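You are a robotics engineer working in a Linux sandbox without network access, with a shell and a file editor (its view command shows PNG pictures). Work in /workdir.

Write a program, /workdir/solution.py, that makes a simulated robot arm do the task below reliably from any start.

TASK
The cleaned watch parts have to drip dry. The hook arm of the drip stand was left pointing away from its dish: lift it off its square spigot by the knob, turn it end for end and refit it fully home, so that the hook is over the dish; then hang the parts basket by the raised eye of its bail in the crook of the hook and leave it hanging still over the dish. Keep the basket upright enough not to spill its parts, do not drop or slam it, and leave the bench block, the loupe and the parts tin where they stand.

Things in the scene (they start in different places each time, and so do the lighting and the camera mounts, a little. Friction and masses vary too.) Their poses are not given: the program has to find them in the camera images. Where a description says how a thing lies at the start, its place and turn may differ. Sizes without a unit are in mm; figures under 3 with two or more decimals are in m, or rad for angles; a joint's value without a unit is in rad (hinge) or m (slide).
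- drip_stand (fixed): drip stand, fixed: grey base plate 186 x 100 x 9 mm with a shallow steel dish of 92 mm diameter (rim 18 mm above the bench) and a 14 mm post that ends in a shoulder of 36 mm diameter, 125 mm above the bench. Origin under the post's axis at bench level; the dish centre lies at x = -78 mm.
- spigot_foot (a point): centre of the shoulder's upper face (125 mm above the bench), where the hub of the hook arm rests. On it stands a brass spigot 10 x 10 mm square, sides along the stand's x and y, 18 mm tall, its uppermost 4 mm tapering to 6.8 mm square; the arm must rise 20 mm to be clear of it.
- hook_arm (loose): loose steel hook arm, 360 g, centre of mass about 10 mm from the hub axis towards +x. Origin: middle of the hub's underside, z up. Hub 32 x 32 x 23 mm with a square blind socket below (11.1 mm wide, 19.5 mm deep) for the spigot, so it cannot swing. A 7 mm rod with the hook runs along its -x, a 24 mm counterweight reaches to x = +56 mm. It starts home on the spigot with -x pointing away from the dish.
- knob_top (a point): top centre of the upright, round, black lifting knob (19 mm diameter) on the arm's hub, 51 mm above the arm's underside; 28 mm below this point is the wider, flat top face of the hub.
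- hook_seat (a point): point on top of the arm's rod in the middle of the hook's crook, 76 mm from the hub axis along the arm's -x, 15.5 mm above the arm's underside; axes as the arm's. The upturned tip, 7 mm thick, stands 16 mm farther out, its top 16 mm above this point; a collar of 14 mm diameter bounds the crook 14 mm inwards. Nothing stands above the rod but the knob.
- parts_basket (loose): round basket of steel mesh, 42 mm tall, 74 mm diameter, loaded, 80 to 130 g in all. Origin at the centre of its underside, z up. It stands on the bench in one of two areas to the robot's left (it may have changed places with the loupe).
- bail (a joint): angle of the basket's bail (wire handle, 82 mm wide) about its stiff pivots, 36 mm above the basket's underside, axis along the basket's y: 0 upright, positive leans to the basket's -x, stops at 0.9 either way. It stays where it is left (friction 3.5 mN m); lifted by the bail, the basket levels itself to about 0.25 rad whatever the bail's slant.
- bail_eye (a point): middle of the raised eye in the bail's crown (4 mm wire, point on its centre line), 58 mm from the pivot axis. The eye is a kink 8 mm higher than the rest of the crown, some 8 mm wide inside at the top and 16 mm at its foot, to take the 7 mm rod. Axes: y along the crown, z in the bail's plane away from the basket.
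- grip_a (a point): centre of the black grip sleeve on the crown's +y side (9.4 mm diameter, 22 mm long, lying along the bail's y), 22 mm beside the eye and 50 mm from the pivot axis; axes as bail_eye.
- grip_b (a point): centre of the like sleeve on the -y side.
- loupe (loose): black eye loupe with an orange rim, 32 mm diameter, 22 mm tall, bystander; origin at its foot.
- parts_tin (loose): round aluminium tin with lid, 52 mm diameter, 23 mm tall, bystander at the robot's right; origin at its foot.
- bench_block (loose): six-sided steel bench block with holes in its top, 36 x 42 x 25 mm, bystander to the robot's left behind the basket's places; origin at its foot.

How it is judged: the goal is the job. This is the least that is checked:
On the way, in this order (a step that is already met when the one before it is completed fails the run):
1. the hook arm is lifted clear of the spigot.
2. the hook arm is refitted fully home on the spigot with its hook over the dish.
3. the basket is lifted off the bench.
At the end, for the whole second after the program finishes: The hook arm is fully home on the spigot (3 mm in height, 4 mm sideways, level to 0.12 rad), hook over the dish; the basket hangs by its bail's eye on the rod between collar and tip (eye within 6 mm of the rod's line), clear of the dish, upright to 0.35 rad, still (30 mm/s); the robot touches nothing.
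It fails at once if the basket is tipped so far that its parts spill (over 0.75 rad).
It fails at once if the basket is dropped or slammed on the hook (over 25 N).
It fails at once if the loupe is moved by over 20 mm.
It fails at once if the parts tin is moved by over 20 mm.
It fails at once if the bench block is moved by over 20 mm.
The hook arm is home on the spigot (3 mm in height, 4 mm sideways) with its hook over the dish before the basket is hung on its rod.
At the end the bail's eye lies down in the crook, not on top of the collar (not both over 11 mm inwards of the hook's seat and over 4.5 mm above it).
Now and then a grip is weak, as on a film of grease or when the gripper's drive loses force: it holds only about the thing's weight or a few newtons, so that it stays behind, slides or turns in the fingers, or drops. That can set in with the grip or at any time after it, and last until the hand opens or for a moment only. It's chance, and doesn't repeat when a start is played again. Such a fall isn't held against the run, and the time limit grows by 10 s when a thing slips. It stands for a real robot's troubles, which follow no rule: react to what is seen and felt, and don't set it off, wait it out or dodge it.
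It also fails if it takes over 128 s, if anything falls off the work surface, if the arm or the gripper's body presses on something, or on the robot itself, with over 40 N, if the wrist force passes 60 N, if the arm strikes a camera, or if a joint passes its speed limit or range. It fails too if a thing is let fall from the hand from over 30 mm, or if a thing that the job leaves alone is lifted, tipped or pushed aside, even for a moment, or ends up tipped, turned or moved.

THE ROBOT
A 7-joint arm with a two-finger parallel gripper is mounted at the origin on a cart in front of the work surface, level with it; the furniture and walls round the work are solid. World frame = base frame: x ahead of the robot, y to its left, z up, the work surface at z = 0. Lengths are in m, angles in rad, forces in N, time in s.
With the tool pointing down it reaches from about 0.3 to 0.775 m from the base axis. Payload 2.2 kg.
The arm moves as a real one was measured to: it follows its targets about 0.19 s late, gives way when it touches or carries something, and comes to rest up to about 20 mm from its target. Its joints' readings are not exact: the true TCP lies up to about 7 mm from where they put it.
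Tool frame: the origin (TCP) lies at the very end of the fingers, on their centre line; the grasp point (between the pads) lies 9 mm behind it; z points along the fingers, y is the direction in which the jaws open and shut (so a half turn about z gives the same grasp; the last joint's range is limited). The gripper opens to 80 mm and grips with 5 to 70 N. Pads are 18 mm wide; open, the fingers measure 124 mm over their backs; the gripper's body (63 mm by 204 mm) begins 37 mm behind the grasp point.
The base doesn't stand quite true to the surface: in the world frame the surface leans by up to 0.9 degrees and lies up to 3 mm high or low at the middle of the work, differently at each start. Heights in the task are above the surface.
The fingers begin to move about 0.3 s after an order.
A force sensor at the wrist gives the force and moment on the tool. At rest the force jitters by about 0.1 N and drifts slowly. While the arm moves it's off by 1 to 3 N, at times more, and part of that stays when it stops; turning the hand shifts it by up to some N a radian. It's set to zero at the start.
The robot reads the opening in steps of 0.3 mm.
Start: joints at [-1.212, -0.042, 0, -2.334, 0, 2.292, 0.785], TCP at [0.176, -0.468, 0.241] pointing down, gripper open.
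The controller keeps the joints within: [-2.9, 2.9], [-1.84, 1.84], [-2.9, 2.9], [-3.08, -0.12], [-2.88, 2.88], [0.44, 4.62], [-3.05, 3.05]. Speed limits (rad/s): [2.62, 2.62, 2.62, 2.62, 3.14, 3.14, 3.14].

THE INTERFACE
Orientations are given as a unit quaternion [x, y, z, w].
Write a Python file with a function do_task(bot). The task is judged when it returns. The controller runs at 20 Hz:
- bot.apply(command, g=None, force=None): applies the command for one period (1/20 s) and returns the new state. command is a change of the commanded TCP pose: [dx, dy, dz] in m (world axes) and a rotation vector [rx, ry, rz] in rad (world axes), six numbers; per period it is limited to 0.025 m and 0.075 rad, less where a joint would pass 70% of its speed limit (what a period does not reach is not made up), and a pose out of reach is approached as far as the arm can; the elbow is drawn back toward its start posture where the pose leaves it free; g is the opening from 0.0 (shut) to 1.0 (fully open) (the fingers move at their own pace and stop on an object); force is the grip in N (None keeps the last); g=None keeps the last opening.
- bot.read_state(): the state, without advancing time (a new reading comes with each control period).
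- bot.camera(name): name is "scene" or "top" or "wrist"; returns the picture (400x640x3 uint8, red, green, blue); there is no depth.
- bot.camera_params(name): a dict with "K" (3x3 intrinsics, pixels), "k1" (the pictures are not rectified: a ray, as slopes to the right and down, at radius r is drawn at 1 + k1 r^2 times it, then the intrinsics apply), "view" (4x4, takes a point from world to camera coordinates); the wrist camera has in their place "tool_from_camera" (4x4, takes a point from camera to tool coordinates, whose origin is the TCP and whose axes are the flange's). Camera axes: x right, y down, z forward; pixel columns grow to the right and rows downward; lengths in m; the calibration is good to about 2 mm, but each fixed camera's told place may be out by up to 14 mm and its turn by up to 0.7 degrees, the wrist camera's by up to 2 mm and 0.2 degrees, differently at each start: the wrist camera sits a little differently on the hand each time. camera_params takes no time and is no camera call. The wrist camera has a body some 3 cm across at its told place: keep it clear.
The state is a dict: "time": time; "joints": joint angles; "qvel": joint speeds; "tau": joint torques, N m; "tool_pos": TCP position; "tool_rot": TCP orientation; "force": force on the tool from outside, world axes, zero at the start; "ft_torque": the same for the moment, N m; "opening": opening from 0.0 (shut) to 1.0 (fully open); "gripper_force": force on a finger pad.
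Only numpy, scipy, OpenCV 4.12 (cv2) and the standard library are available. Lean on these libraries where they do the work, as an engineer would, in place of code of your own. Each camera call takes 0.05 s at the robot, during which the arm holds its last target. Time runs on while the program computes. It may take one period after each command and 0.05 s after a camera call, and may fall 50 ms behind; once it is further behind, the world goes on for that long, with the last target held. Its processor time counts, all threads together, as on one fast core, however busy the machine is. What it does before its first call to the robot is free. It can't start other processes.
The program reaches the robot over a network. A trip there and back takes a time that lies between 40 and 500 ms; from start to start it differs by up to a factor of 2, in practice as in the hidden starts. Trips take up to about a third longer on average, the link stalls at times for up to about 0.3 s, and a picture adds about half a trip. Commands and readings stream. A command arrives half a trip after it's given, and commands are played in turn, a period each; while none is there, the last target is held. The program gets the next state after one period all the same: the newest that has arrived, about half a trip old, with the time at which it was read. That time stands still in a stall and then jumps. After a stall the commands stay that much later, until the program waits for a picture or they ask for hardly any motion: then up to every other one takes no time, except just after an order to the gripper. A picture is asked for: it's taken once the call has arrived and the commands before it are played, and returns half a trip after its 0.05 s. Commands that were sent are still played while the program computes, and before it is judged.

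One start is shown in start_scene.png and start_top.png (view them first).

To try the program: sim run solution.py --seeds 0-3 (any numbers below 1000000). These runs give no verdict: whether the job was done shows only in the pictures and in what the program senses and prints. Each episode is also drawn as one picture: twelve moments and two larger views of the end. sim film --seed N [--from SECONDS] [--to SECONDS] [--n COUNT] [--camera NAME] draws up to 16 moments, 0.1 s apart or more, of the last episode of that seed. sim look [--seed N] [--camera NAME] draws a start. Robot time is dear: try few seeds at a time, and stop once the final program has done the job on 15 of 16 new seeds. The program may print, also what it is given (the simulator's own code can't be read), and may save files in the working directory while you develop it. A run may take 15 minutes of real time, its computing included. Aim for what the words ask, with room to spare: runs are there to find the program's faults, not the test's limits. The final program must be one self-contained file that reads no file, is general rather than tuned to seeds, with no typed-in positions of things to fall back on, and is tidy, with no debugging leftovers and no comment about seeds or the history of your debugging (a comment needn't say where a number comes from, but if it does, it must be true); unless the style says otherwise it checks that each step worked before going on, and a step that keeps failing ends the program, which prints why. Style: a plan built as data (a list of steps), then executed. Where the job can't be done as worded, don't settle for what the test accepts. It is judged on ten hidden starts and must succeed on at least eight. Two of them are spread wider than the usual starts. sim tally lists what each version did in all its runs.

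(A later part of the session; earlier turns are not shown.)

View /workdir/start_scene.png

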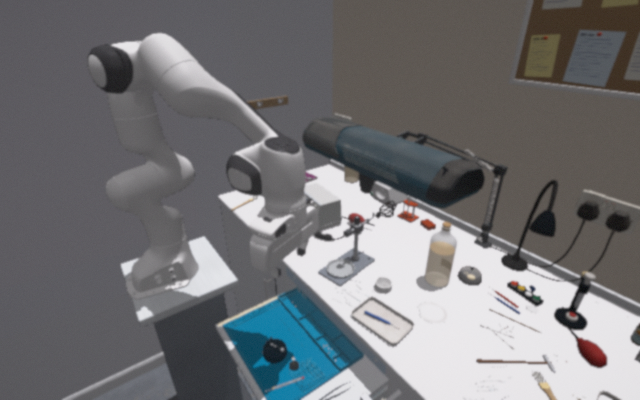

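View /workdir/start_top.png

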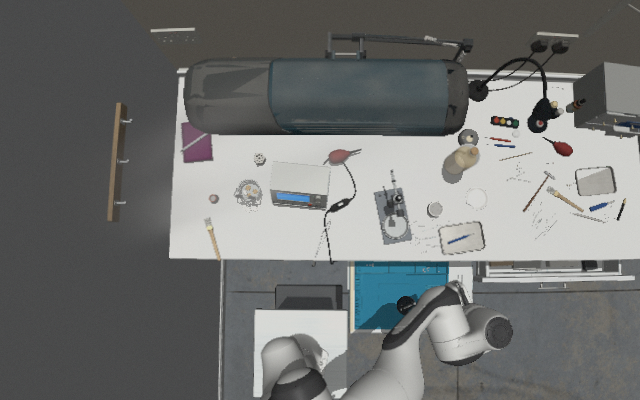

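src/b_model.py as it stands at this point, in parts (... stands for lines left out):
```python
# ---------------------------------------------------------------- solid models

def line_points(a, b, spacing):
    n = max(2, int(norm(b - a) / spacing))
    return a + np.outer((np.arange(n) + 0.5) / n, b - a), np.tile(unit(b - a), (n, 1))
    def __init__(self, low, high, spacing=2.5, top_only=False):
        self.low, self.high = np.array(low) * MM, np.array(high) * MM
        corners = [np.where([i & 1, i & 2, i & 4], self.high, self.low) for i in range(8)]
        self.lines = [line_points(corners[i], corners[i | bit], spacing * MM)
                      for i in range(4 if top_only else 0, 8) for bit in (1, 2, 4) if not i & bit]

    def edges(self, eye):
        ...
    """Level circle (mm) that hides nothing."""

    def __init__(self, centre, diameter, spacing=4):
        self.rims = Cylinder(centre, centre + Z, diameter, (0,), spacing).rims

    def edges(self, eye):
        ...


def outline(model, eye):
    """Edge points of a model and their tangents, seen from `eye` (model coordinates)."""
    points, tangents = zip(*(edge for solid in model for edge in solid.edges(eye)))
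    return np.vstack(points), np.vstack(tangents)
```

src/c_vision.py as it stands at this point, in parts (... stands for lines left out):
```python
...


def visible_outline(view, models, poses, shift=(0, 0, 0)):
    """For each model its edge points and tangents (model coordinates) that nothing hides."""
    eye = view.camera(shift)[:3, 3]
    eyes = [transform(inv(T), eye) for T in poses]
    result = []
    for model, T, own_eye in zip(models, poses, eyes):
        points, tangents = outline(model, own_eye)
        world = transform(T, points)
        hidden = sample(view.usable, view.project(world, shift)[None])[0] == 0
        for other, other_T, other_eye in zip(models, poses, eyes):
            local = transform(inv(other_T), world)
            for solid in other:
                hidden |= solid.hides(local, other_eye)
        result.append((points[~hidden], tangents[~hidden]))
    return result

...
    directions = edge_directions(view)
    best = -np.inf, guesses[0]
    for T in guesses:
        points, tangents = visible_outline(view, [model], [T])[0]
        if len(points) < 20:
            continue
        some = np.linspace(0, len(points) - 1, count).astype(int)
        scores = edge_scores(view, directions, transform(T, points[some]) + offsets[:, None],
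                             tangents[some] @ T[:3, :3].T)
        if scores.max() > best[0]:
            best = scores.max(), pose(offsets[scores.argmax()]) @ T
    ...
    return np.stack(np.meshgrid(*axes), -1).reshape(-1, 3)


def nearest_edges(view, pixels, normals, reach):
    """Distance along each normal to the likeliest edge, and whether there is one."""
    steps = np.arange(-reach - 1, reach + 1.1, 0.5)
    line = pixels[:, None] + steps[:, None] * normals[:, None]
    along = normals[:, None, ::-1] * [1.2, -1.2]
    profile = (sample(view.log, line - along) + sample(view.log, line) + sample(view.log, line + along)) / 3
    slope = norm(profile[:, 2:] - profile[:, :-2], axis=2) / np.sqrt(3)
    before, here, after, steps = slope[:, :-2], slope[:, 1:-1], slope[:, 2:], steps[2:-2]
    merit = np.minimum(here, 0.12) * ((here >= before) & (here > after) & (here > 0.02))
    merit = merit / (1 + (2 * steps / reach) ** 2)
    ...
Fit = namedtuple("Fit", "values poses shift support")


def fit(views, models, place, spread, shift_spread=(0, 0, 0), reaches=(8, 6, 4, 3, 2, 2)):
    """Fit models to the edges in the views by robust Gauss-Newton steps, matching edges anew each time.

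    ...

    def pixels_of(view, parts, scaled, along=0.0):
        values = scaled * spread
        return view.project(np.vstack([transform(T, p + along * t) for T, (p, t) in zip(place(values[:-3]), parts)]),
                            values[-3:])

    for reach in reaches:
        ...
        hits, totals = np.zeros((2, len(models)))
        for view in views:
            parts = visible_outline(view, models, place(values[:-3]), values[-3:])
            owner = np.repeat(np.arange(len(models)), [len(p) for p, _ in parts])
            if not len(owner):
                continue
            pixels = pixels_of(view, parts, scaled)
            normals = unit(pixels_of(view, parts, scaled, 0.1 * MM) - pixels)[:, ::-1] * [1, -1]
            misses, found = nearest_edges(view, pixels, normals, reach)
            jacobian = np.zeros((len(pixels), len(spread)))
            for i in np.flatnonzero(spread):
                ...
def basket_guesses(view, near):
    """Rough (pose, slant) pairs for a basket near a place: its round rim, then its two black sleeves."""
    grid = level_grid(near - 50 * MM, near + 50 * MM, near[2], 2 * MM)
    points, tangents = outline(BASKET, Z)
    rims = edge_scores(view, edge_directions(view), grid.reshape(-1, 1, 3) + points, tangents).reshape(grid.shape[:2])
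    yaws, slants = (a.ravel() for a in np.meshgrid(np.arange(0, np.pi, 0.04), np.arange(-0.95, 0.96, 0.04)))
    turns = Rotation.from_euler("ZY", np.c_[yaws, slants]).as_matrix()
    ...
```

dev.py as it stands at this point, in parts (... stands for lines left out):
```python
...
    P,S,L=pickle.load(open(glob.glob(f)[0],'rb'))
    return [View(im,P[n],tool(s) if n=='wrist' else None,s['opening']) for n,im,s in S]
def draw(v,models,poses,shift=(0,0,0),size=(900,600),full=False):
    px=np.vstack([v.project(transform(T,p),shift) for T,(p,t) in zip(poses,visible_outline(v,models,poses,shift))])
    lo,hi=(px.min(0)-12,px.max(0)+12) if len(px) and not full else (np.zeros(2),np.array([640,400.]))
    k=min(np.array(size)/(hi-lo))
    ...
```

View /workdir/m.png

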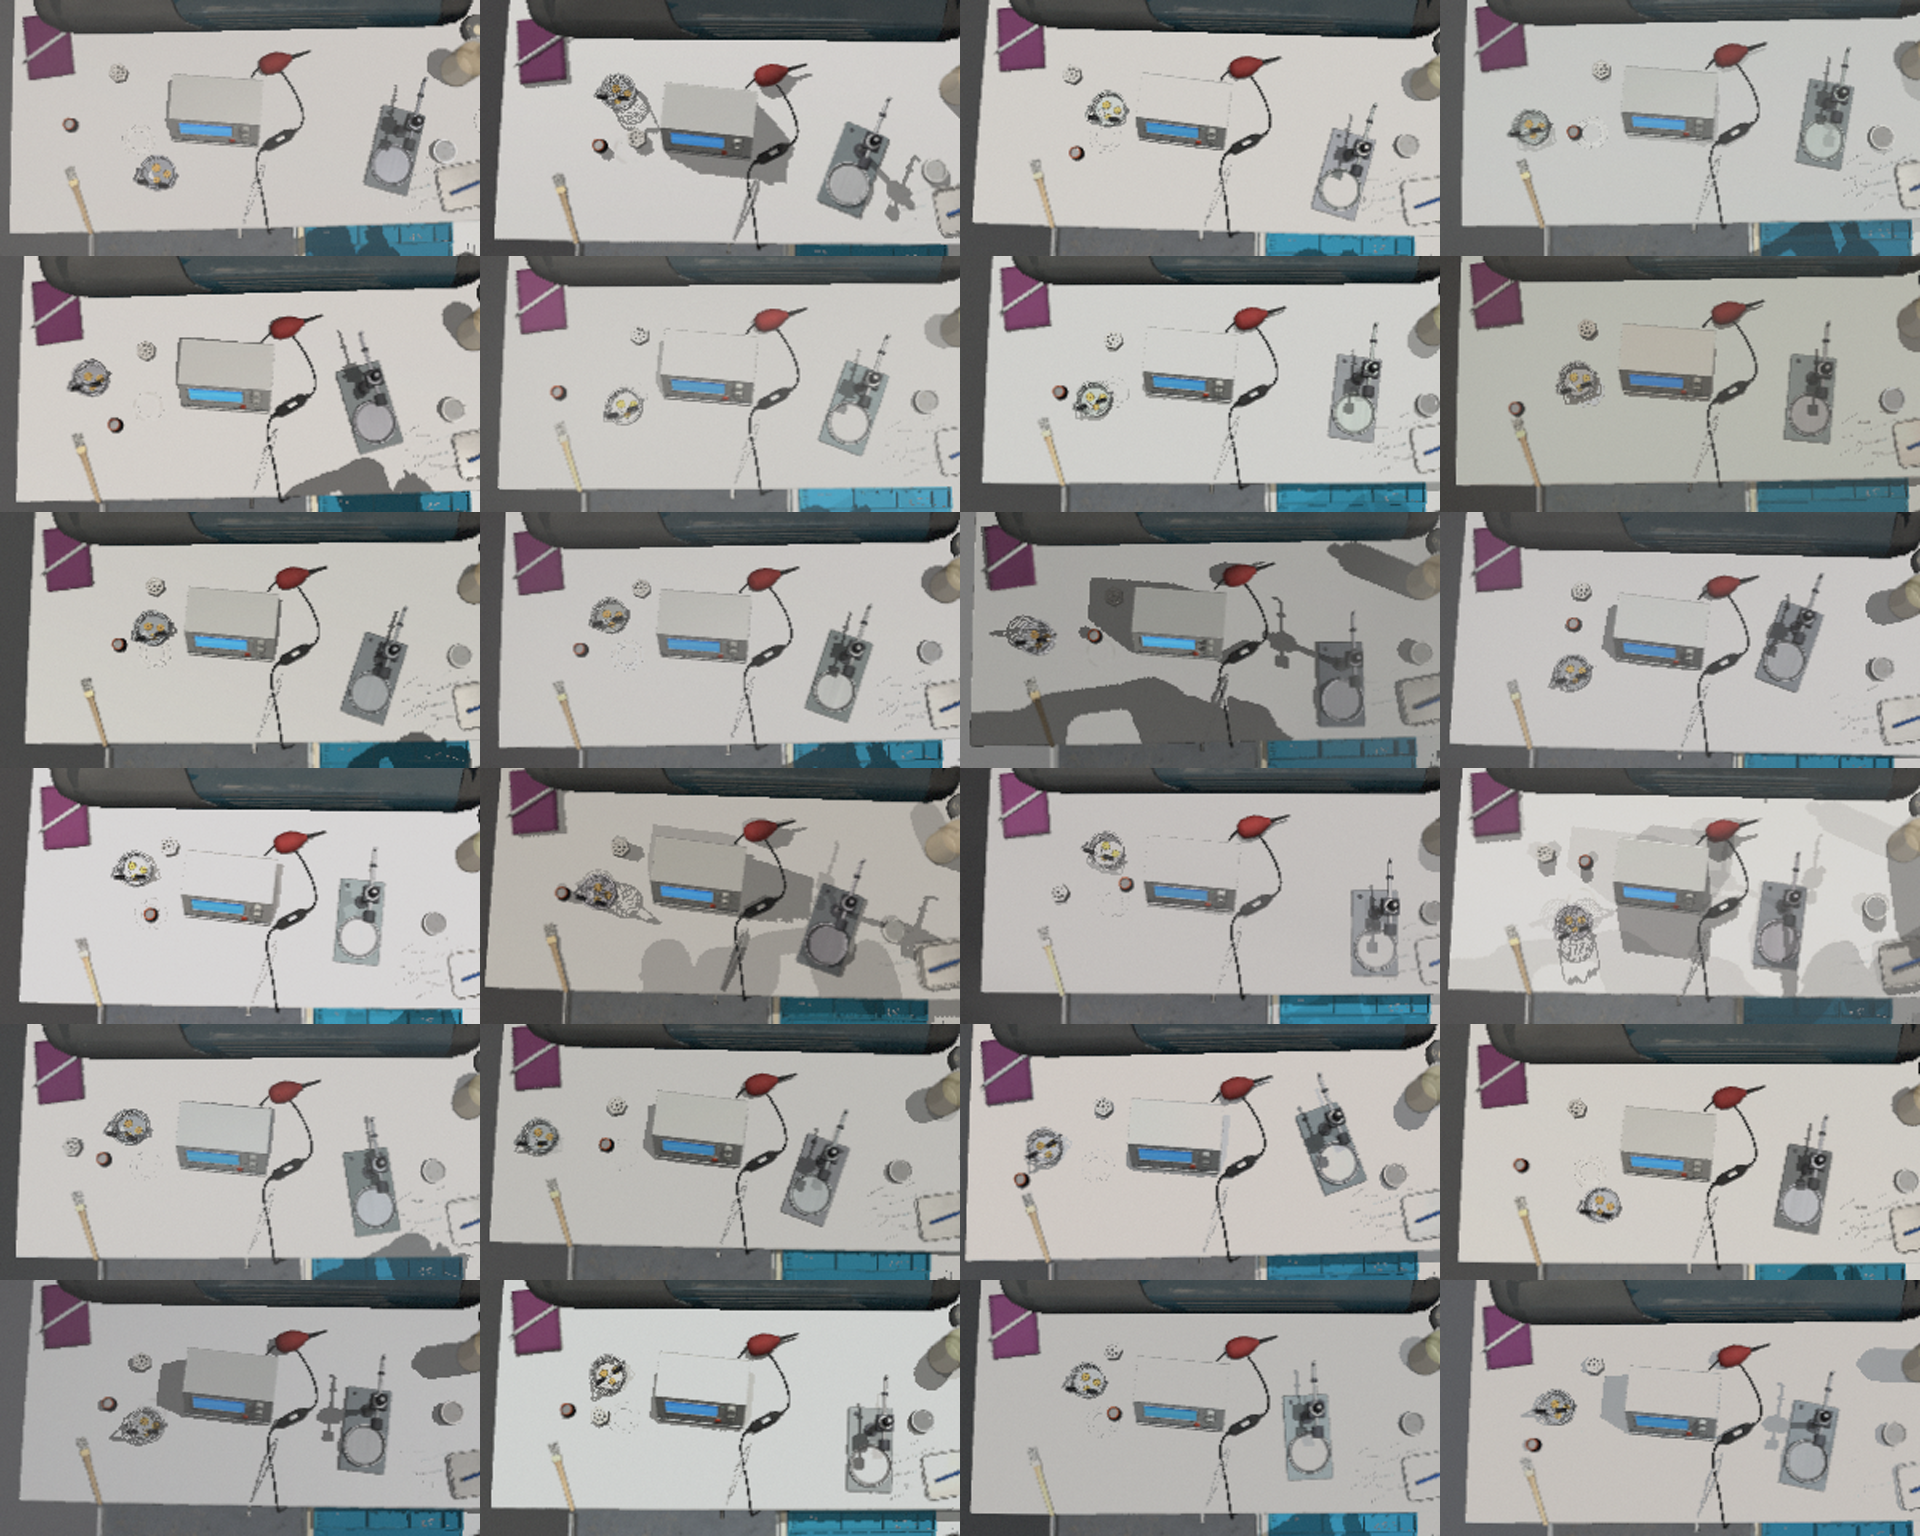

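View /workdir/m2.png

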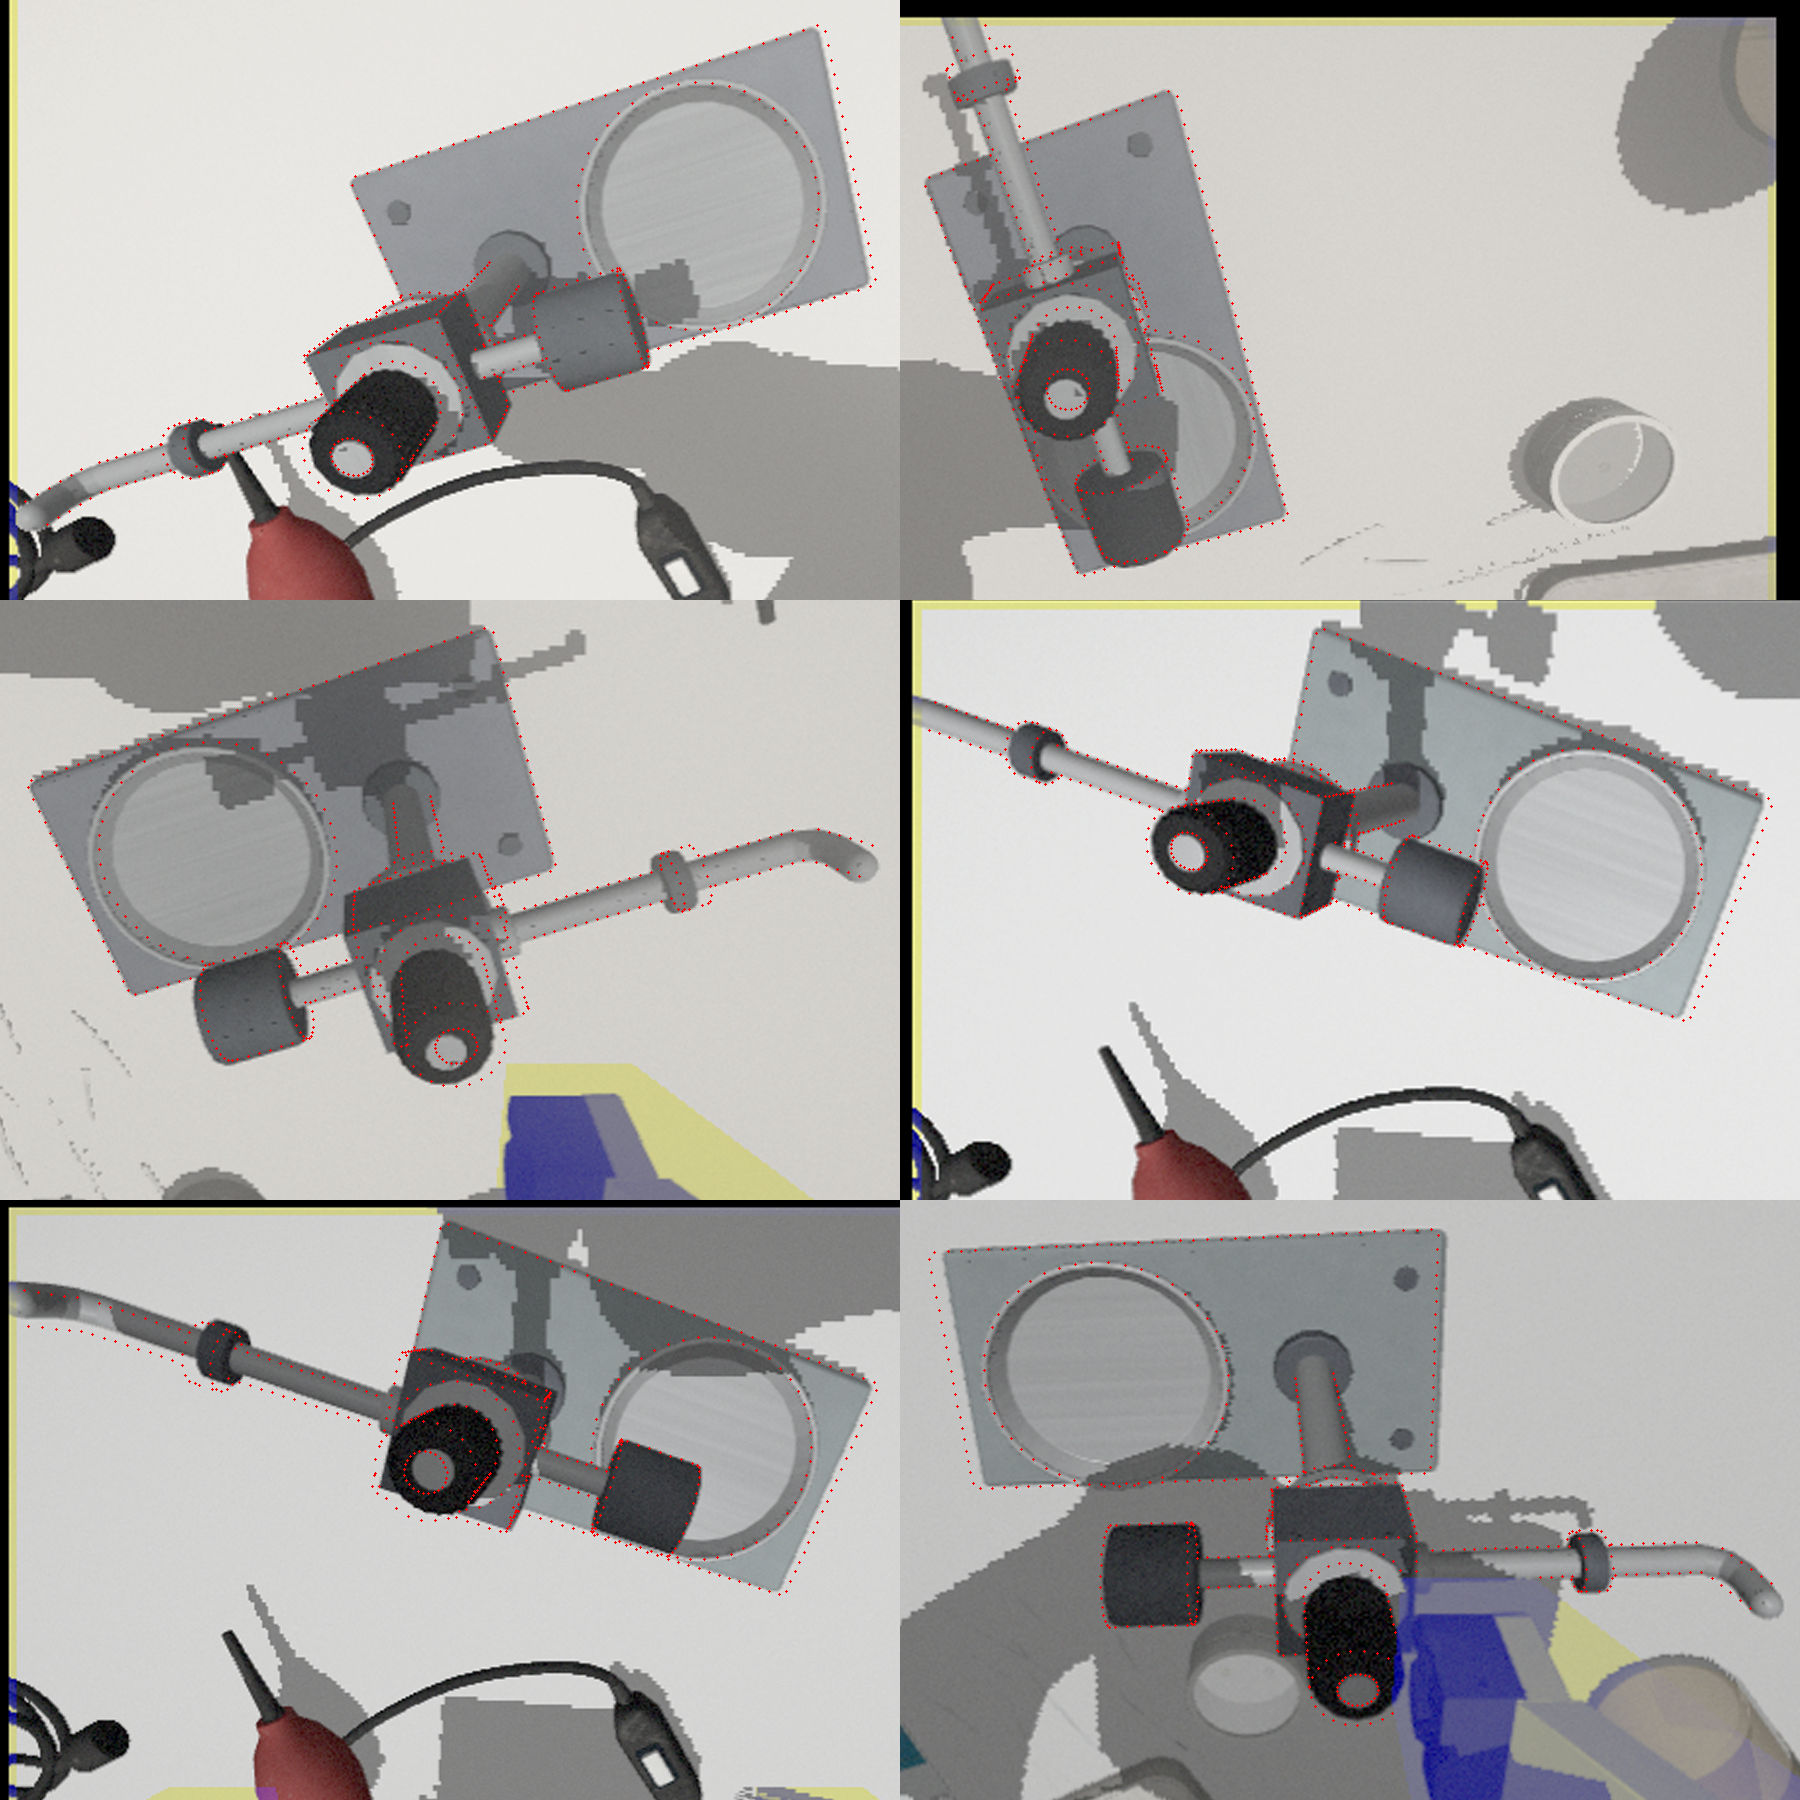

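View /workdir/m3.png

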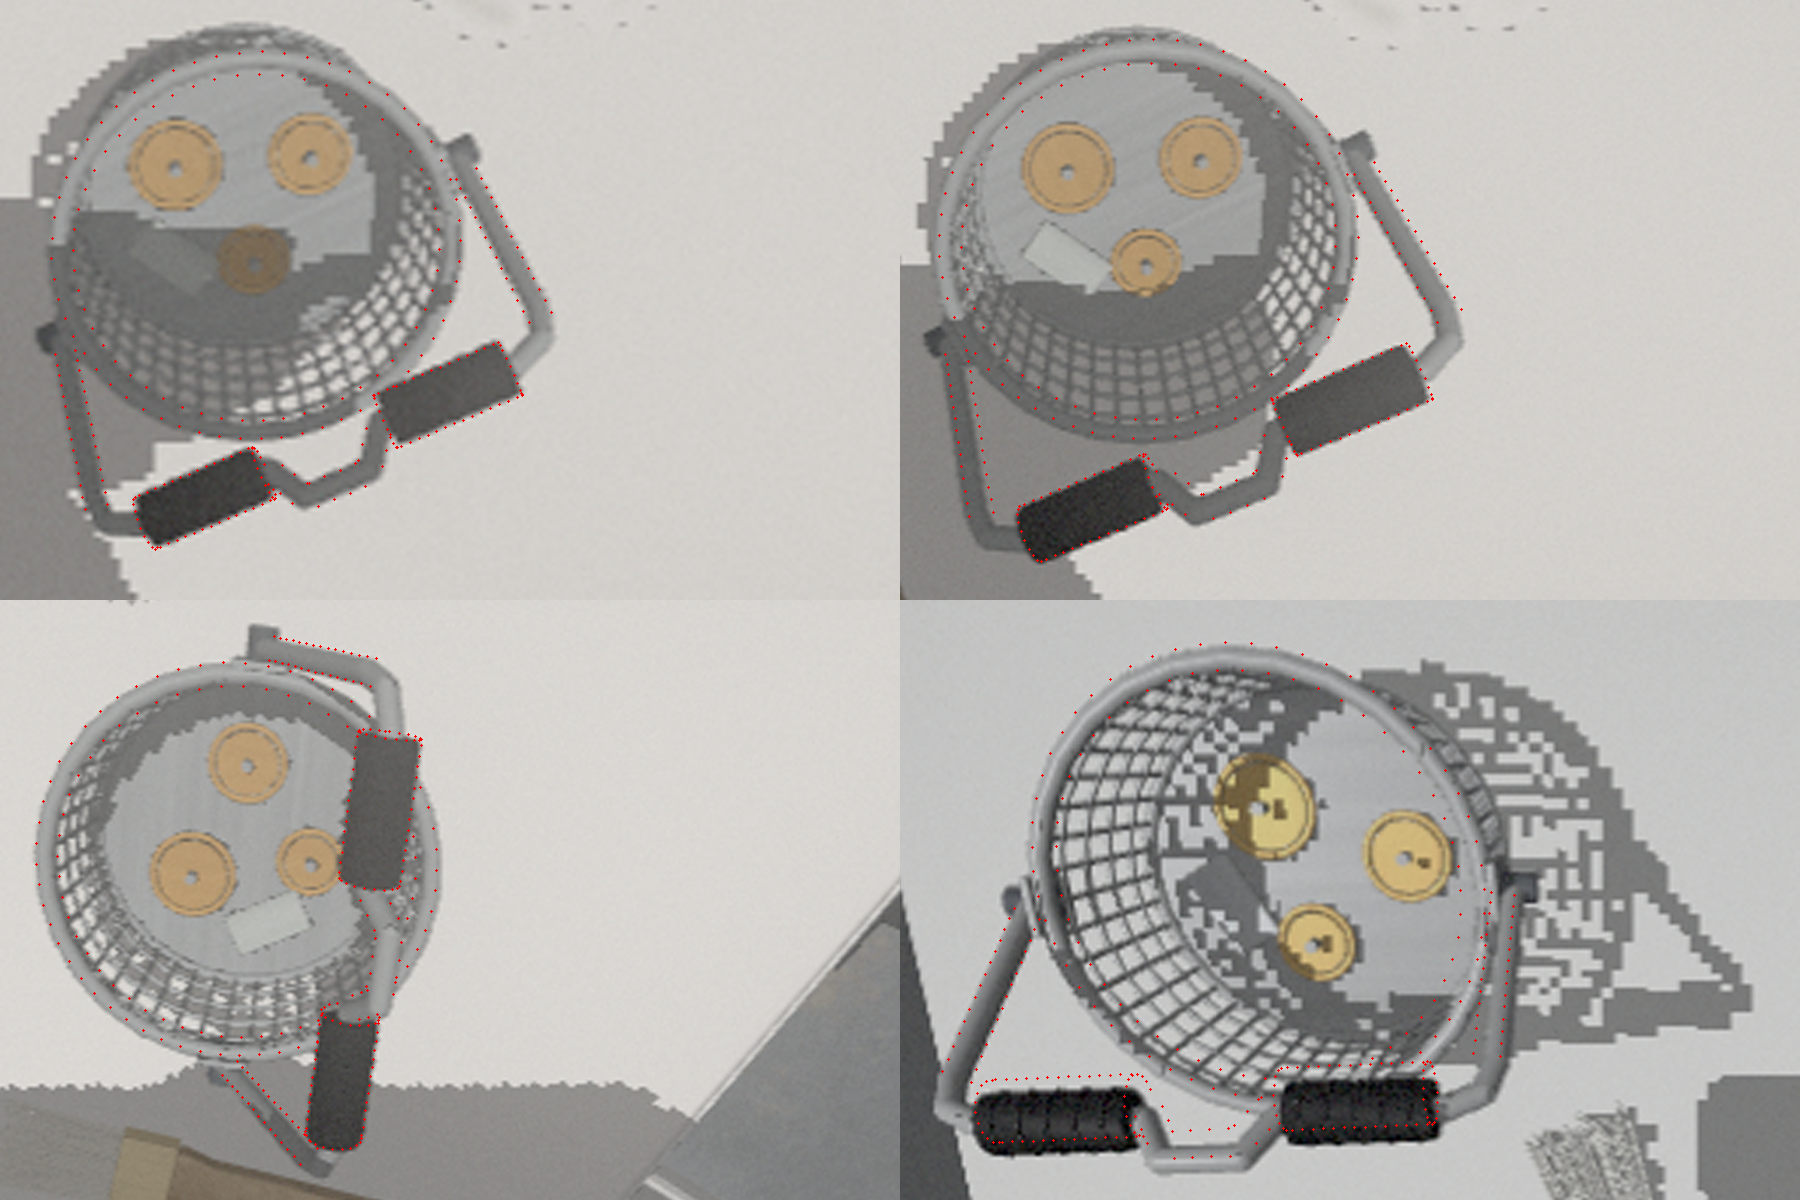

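```bash
cd /workdir; python3 - <<'E'
import re
s=open('src/b_model.py').read()
a=s.index('def line_points');b=s.index('    def hides')
s=s[:a]+'''# An edge is an array of rows: point, tangent, and whether the solid is black. The tangents
# of a black solid all run the same way round its silhouette, which tells the dark side.

def edge(points, tangents, black=False):
    return np.c_[points, np.broadcast_to(tangents, points.shape), np.full(len(points), black)]


def points_along(a, b, spacing):
    n = max(2, int(norm(b - a) / spacing))
    return a + np.outer((np.arange(n) + 0.5) / n, b - a)


class Cylinder:
    """Cylinder from a to b (mm); `rims` lists the ends (0, 1) that show as edges."""

    def __init__(self, a, b, diameter, rims=(), spacing=2.5, black=False):
        self.a, self.b = np.array(a) * MM, np.array(b) * MM
        self.radius, self.rims, self.black = diameter * MM / 2, rims, black
        self.axis, self.length = unit(self.b - self.a), norm(self.b - self.a)
        self.u = unit(np.cross(self.axis, np.eye(3)[np.argmin(abs(self.axis))]))
        self.v = np.cross(self.axis, self.u)
        self.centre_line = points_along(self.a, self.b, spacing * MM)
        t = np.linspace(0, 2 * np.pi, int(np.pi * diameter / spacing), endpoint=False)[:, None]
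        self.spokes = np.cos(t) * self.u + np.sin(t) * self.v
        self.around = np.cross(self.axis, self.spokes)

    def edges(self, eye):
        edges = []
        for end in self.rims:
            points = (self.a, self.b)[end] + self.radius * self.spokes
            facing = np.sign((eye - points[0]) @ self.axis)
            on_silhouette = (facing == 2 * end - 1) != (((eye - points) * self.spokes).sum(1) > 0)
            edges.append(edge(points, -facing * self.around, self.black)[on_silhouette | (not self.black)])
        eu, ev = (eye - self.a) @ self.u, (eye - self.a) @ self.v
        if np.hypot(eu, ev) > 1.5 * self.radius:
            for side in (1, -1):
                t = np.arctan2(ev, eu) + side * np.arccos(self.radius / np.hypot(eu, ev))
                edges.append(edge(self.centre_line + self.radius * (np.cos(t) * self.u + np.sin(t) * self.v),
                                  -side * self.axis, self.black))
        return edges

'''+s[b:]
s=s.replace("line_points(corners[i], corners[i | bit], spacing * MM)","edge(points_along(corners[i], corners[i | bit], spacing * MM), axis)").replace("for bit in (1, 2, 4) if not i & bit]","\n                      for bit, axis in ((1, X), (2, Y), (4, Z)) if not i & bit]").replace("8) \n","8)\n")
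s=s.replace("        self.rims = Cylinder(centre, centre + Z, diameter, (0,), spacing).rims","        disc = Cylinder(centre, centre + Z, diameter, spacing=spacing)\n        self.rims = [edge(disc.a + disc.radius * disc.spokes, disc.around)]")
a=s.index('    """Edge points of a model');b=s.index('\n\nSKIN')
s=s[:a]+'''    """All edges of a model, seen from `eye` (model coordinates)."""
    return np.vstack([rows for solid in model for rows in solid.edges(eye)])
'''+s[b:]
open('src/b_model.py','w').write(s)
s=open('src/c_vision.py').read()
def R(a,b):
    global s
    assert a in s,a
    s=s.replace(a,b)
R('its edge points and tangents (model','the edge rows (model')
R('''        points, tangents = outline(model, own_eye)
        world = transform(T, points)''','''        rows = outline(model, own_eye)
        world = transform(T, rows[:, :3])''')
R("(points[~hidden], tangents[~hidden]))","rows[~hidden])")
R('''        points, tangents = visible_outline(view, [model], [T])[0]
        if len(points) < 20:
            continue
        some = np.linspace(0, len(points) - 1, count).astype(int)
        scores = edge_scores(view, directions, transform(T, points[some]) + offsets[:, None],
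                             tangents[some] @ T[:3, :3].T)''','''        rows = visible_outline(view, [model], [T])[0]
        if len(rows) < 20:
            continue
        rows = rows[np.linspace(0, len(rows) - 1, count).astype(int)]
        scores = edge_scores(view, directions, transform(T, rows[:, :3]) + offsets[:, None],
                             rows[:, 3:6] @ T[:3, :3].T)''')
R("normals, reach):","normals, black, reach):")
R('''    slope = norm(profile[:, 2:] - profile[:, :-2], axis=2) / np.sqrt(3)
''','''    change = profile[:, 2:] - profile[:, :-2]
    slope = np.where(black[:, None], change.mean(2) / 2.5, norm(change, axis=2) / np.sqrt(3))
''')
R("0.12) *","0.2) *")
R('''        return view.project(np.vstack([transform(T, p + along * t) for T, (p, t) in zip(place(values[:-3]), parts)]),
                            values[-3:])''','''        points = [transform(T, rows[:, :3] + along * rows[:, 3:6]) for T, rows in zip(place(values[:-3]), parts)]
        return view.project(np.vstack(points), values[-3:])''')
R("[len(p) for p, _ in parts]","[len(rows) for rows in parts]")
R("normals, reach)\n","normals, np.vstack(parts)[:, 6] > 0, reach)\n")
R('''    points, tangents = outline(BASKET, Z)
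    rims = edge_scores(view, edge_directions(view), grid.reshape(-1, 1, 3) + points, tangents).reshape(grid.shape[:2])''','''    rim = outline(BASKET, Z)
    rims = edge_scores(view, edge_directions(view), grid.reshape(-1, 1, 3) + rim[:, :3], rim[:, 3:6])
    rims = rims.reshape(grid.shape[:2])''')
R("(8, 6, 4, 3, 2, 2)","(12, 8, 6, 4, 3, 2, 2)")
open('src/c_vision.py','w').write(s)
s=open('dev.py').read()
R("transform(T,p),shift) for T,(p,t)","transform(T,p[:,:3]),shift) for T,p")
open('dev.py','w').write(s)
E
cat > dims.py <<'E'
from dev import *
def stand(d): return [[Box((d['px']-186, -50, 0), (d['px'], 50, 9), 5, top_only=True), Ring((-78, 0, 18), d['dish'], 6),Cylinder((0, 0, 20), (0, 0, 118), 14, spacing=5),Cylinder((0, 0, d['sh']), (0, 0, 125), 36, (0, 1))],
 [Box((-16, -16, d['h0']), (16, 16, d['h1'])),Cylinder((0, 0, d['k0']), (0, 0, d['k1']), d['kd'], (0, 1),1.5,True),Ring((0, 0, d['dz']), d['dd'], 1),Ring((0, 0, d['wz']), d['wd'], 3),Cylinder((16, 0, 12), (d['c0'], 0, 12), 7),
 Cylinder((d['c0'], 0, 12), (d['c1'], 0, 12), d['cd'], (0, 1)),Cylinder((-21, 0, 12), (-82, 0, 12), 7),Cylinder((d['l0'], 0, 12), (d['l1'], 0, 12), 14, (0, 1)),Cylinder((d['t0'], 0, 17), (d['t1'], 0, 28), 7)]]
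def basket(d): return [[Ring((0, 0, d['rz']), d['ro']), Ring((0, 0, d['rz']), d['ri'])],
 [Cylinder((0, d['s0'] * s, 50), (0, d['s1'] * s, 50), d['sd'], (0, 1), 1.5,True) for s in (1, -1)]+ [Cylinder((0, d['l0'] * s, 4), (0, d['l1'] * s, 42), 4) for s in (1, -1)]+ wire([(0, -d['e0'], 50), (0, -d['e1'], 58), (0, d['e1'], 58), (0, d['e0'], 50)], 4)]
def cost(models,data):
    c=[]
    for v,poses in data:
        parts=visible_outline(v,models,poses)
        f=lambda a:v.project(np.vstack([transform(T,r[:,:3]+a*r[:,3:6]) for T,r in zip(poses,parts)]))
        n=unit(f(1e-4)-f(0))[:,::-1]*[1,-1]
        m,ok=nearest_edges(v,f(0),n,np.vstack(parts)[:,6]>0,4);c.append(np.where(ok,1/(1+m*m),0))
    return np.concatenate(c).mean()
def tune(build,d,data):
    for k in d:
        c=[(cost(build({**d,k:d[k]+e}),data)-abs(e)*2e-4,e) for e in (-2,-1,-.5,-.2,0,.2,.5,1,2)];d[k]=round(d[k]+max(c)[1],2)
    print(d,max(c))
if __name__=='__main__':
  V1,V2=load('d/p1_*'),load('d/p2_*');arm0=pose(SHOULDER_HEIGHT*Z,np.pi*Z)
  d=dict(px=48,dish=92,sh=119,h0=0,h1=23,k0=23,k1=50,kd=19,dz=51.3,dd=8,wz=23.3,wd=29,c0=36,c1=56,cd=24,l0=-62,l1=-57,t0=-89,t1=-92)
  data=[(V1[i],[pose((.589,-.277,.004),.31*Z)]) for i in (2,3,5,6)]+[(V2[i],[pose((.573,-.317,.002),-.33*Z)]) for i in (2,3,4,5)]
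  data=[(v,[search(v,HOOK_ARM,[p[0]@arm0@pose(rotvec=a*Z) for a in np.arange(-.12,.13,.02)],lattice((6,6,0),1))@inv(arm0)]) for v,p in data]
  for it in range(5):
    F=[fit([v],stand(d),lambda x:[displaced(p[0],x),displaced(p[0],x)@arm0],[.01]*3+[.02,.02,.1]) for v,p in data];data=[(v,f.poses) for (v,_),f in zip(data,F)];tune(stand,d,data)
  for f in F: print(f.poses[1][:3,3]*1e3,f.poses[0][:2,2]*1e3,yaw_of(f.poses[0]),f.support)
  I=[draw(v,stand(d),p) for v,p in data[1::2]]
  d=dict(rz=41,ro=76,ri=68,s0=11,s1=33,sd=9.4,l0=41,l1=41,e0=10,e1=5.5)
  D=[(V1[i],pose((.459,.237,.003),.47*Z),-.46) for i in (8,9,10,11)]+[(V2[7],pose((.521,.385,.003),.06*Z),-.6)]
  for it in range(4):
    F=[fit([v],basket(d),lambda x:[displaced(T,x[:6]),bail_pose(displaced(T,x[:6]),s+x[6])],[.01,.01,.005,.01,.01,.2,.2]) for v,T,s in D];data=[(v[0],f.poses) for v,f in zip(D,F)];tune(basket,d,data)
  for f in F: print(transform(f.poses[1],SLEEVE)*1e3,f.values,f.support)
  sheet(I+[draw(v,basket(d),p) for v,p in data[-2:]])
E
time python3 dims.py
```

View /workdir/m.png

```text
{'px': 48.5, 'dish': 91.5, 'sh': 120, 'h0': 0, 'h1': 23.2, 'k0': 22, 'k1': 49, 'kd': 19.5, 'dz': 51.8, 'dd': 8, 'wz': 24.3, 'wd': 28.8, 'c0': 35, 'c1': 56, 'cd': 23.5, 'l0': -61.8, 'l1': -56.8, 't0': -91, 't1': -93} (np.float64(0.7903743172894672), -1)
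{'px': 48.7, 'dish': 91.5, 'sh': 120.2, 'h0': 0, 'h1': 23.2, 'k0': 22, 'k1': 48.5, 'kd': 19.7, 'dz': 52.0, 'dd': 8, 'wz': 24.5, 'wd': 28.6, 'c0': 35, 'c1': 56, 'cd': 23.5, 'l0': -61.8, 'l1': -56.6, 't0': -92, 't1': -92.8} (np.float64(0.8153219464969503), 0.2)
{'px': 48.9, 'dish': 91.5, 'sh': 120.2, 'h0': 0, 'h1': 23.2, 'k0': 22.2, 'k1': 48.3, 'kd': 19.7, 'dz': 52.0, 'dd': 8, 'wz': 24.5, 'wd': 28.6, 'c0': 35, 'c1': 56, 'cd': 23.5, 'l0': -61.8, 'l1': -56.8, 't0': -92.2, 't1': -92.8} (np.float64(0.8199162316069696), 0)
{'px': 49.1, 'dish': 91.5, 'sh': 120.4, 'h0': 0, 'h1': 23.2, 'k0': 22.2, 'k1': 48.3, 'kd': 19.7, 'dz': 52.0, 'dd': 8, 'wz': 24.5, 'wd': 28.6, 'c0': 35, 'c1': 56, 'cd': 23.5, 'l0': -61.8, 'l1': -56.8, 't0': -92.4, 't1': -92.8} (np.float64(0.8236502041896929), 0)
{'px': 49.3, 'dish': 91.5, 'sh': 120.2, 'h0': 0, 'h1': 23.2, 'k0': 22.2, 'k1': 48.3, 'kd': 19.7, 'dz': 52.0, 'dd': 8, 'wz': 24.3, 'wd': 28.6, 'c0': 35, 'c1': 56, 'cd': 23.5, 'l0': -62.0, 'l1': -56.8, 't0': -92.4, 't1': -92.8} (np.float64(0.8255989119010043), 0)
[ 588.18  -276.168  127.373] [ 7.391 13.25 ] 0.30769456814038937 [0.916 0.962]
[ 588.094 -275.465  127.366] [ 1.609 14.711] 0.3089059978876031 [0.917 0.948]
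[ 586.245 -275.287  127.258] [-1.025 12.145] 0.30958708942638746 [0.908 0.836]
[ 585.953 -277.285  127.313] [5.043 5.254] 0.30915065272136033 [0.905 0.975]
[ 570.992 -316.275  123.845] [-4.679  6.057] -0.3331615842141871 [0.918 0.966]
[ 570.768 -315.533  124.395] [-10.032   6.212] -0.3346795595556541 [0.929 0.937]
[ 568.675 -316.878  123.188] [-8.465  4.582] -0.34070472963569953 [0.903 0.947]
[ 571.633 -318.999  124.645] [-18.034  -2.796] -0.33289645408706964 [0.879 0.955]
{'rz': 42, 'ro': 76.5, 'ri': 70, 's0': 11.5, 's1': 32.5, 'sd': 9.4, 'l0': 41, 'l1': 41, 'e0': 10.2, 'e1': 5.7} (np.float64(0.8082061177453611), 0.2)
{'rz': 42, 'ro': 76.5, 'ri': 70.5, 's0': 11.5, 's1': 32.5, 'sd': 9.4, 'l0': 41, 'l1': 41, 'e0': 10.2, 'e1': 5.7} (np.float64(0.834627945453145), 0)
{'rz': 42, 'ro': 76.5, 'ri': 70.5, 's0': 11.5, 's1': 32.5, 'sd': 9.4, 'l0': 41, 'l1': 41, 'e0': 10.2, 'e1': 5.7} (np.float64(0.8388123102164372), 0)
{'rz': 42, 'ro': 76.5, 'ri': 70.5, 's0': 11.5, 's1': 32.5, 'sd': 9.4, 'l0': 41, 'l1': 41, 'e0': 10.2, 'e1': 5.7} (np.float64(0.8388123102164372), 0)
[429.094 246.367  84.554] [-0.001 -0.001  0.001  0.    -0.    -0.005  0.01 ] [0.952 0.988]
[429.153 248.203  84.744] [-0.     0.001  0.001 -0.    -0.002 -0.004  0.011] [0.825 0.988]
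[428.555 248.669  85.018] [-0.001  0.002  0.001 -0.001 -0.001 -0.002  0.006] [0.835 0.982]
[429.491 248.739  85.277] [-0.     0.002  0.001 -0.003 -0.001 -0.003  0.017] [1.    0.964]
[491.35  402.841  84.211] [-0.001 -0.003  0.003  0.003  0.001 -0.01   0.02 ] [0.875 0.904]

real	0m31.124s
user	0m31.319s
sys	0m0.162s
```

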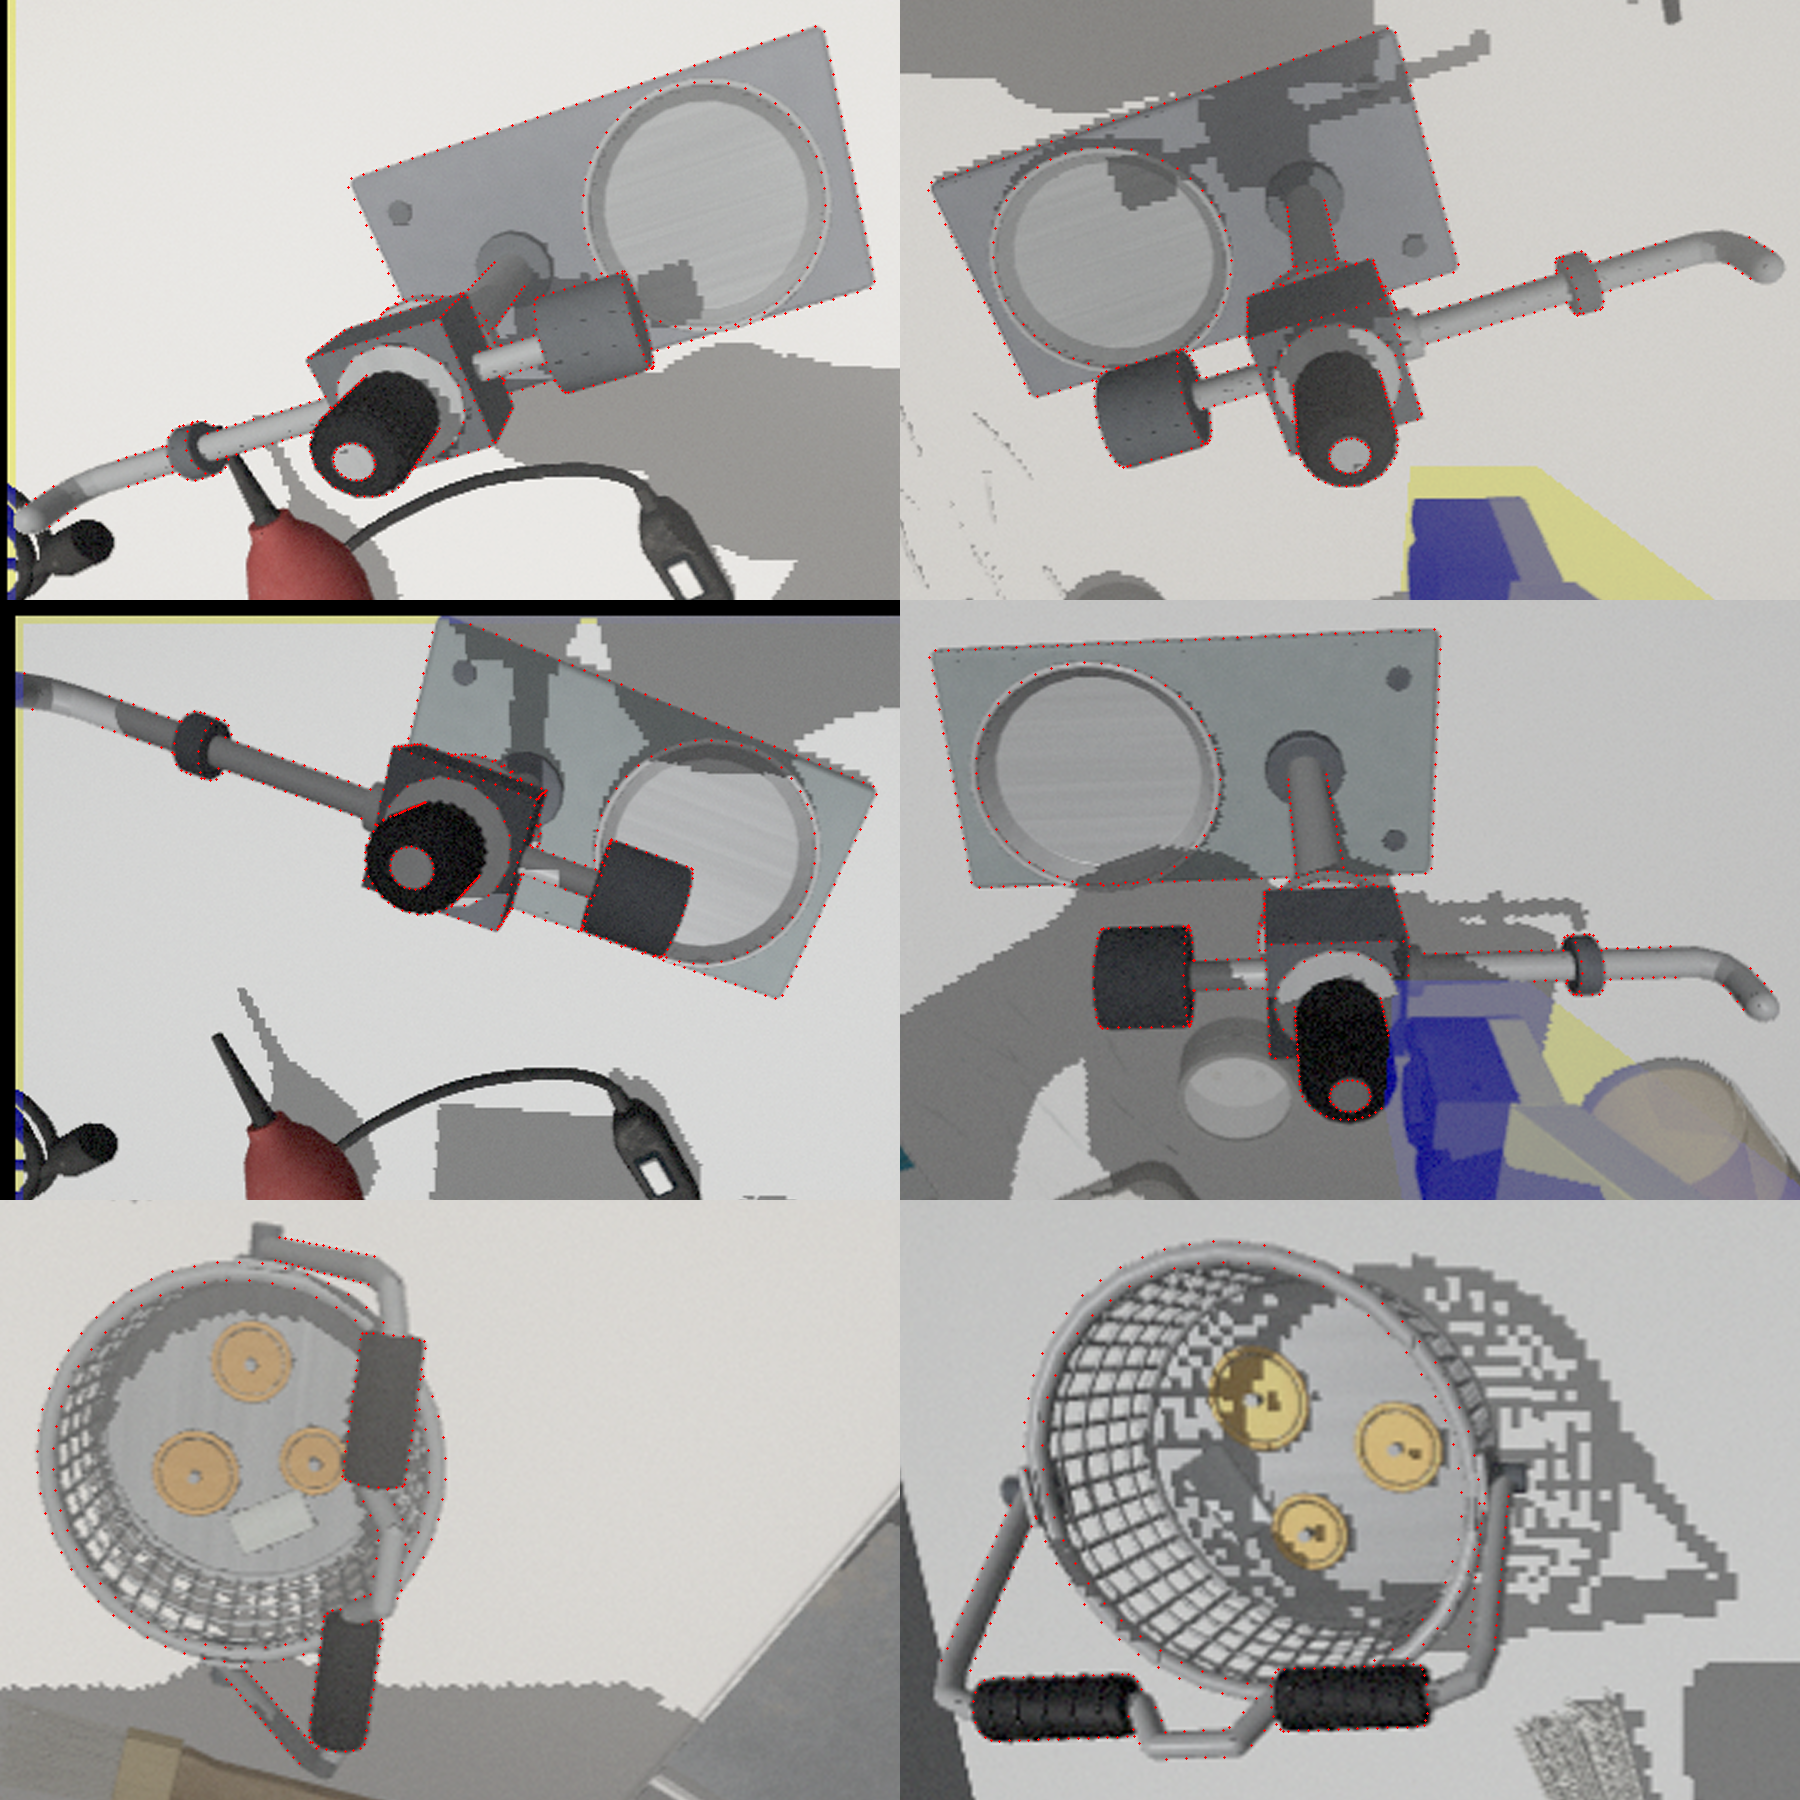

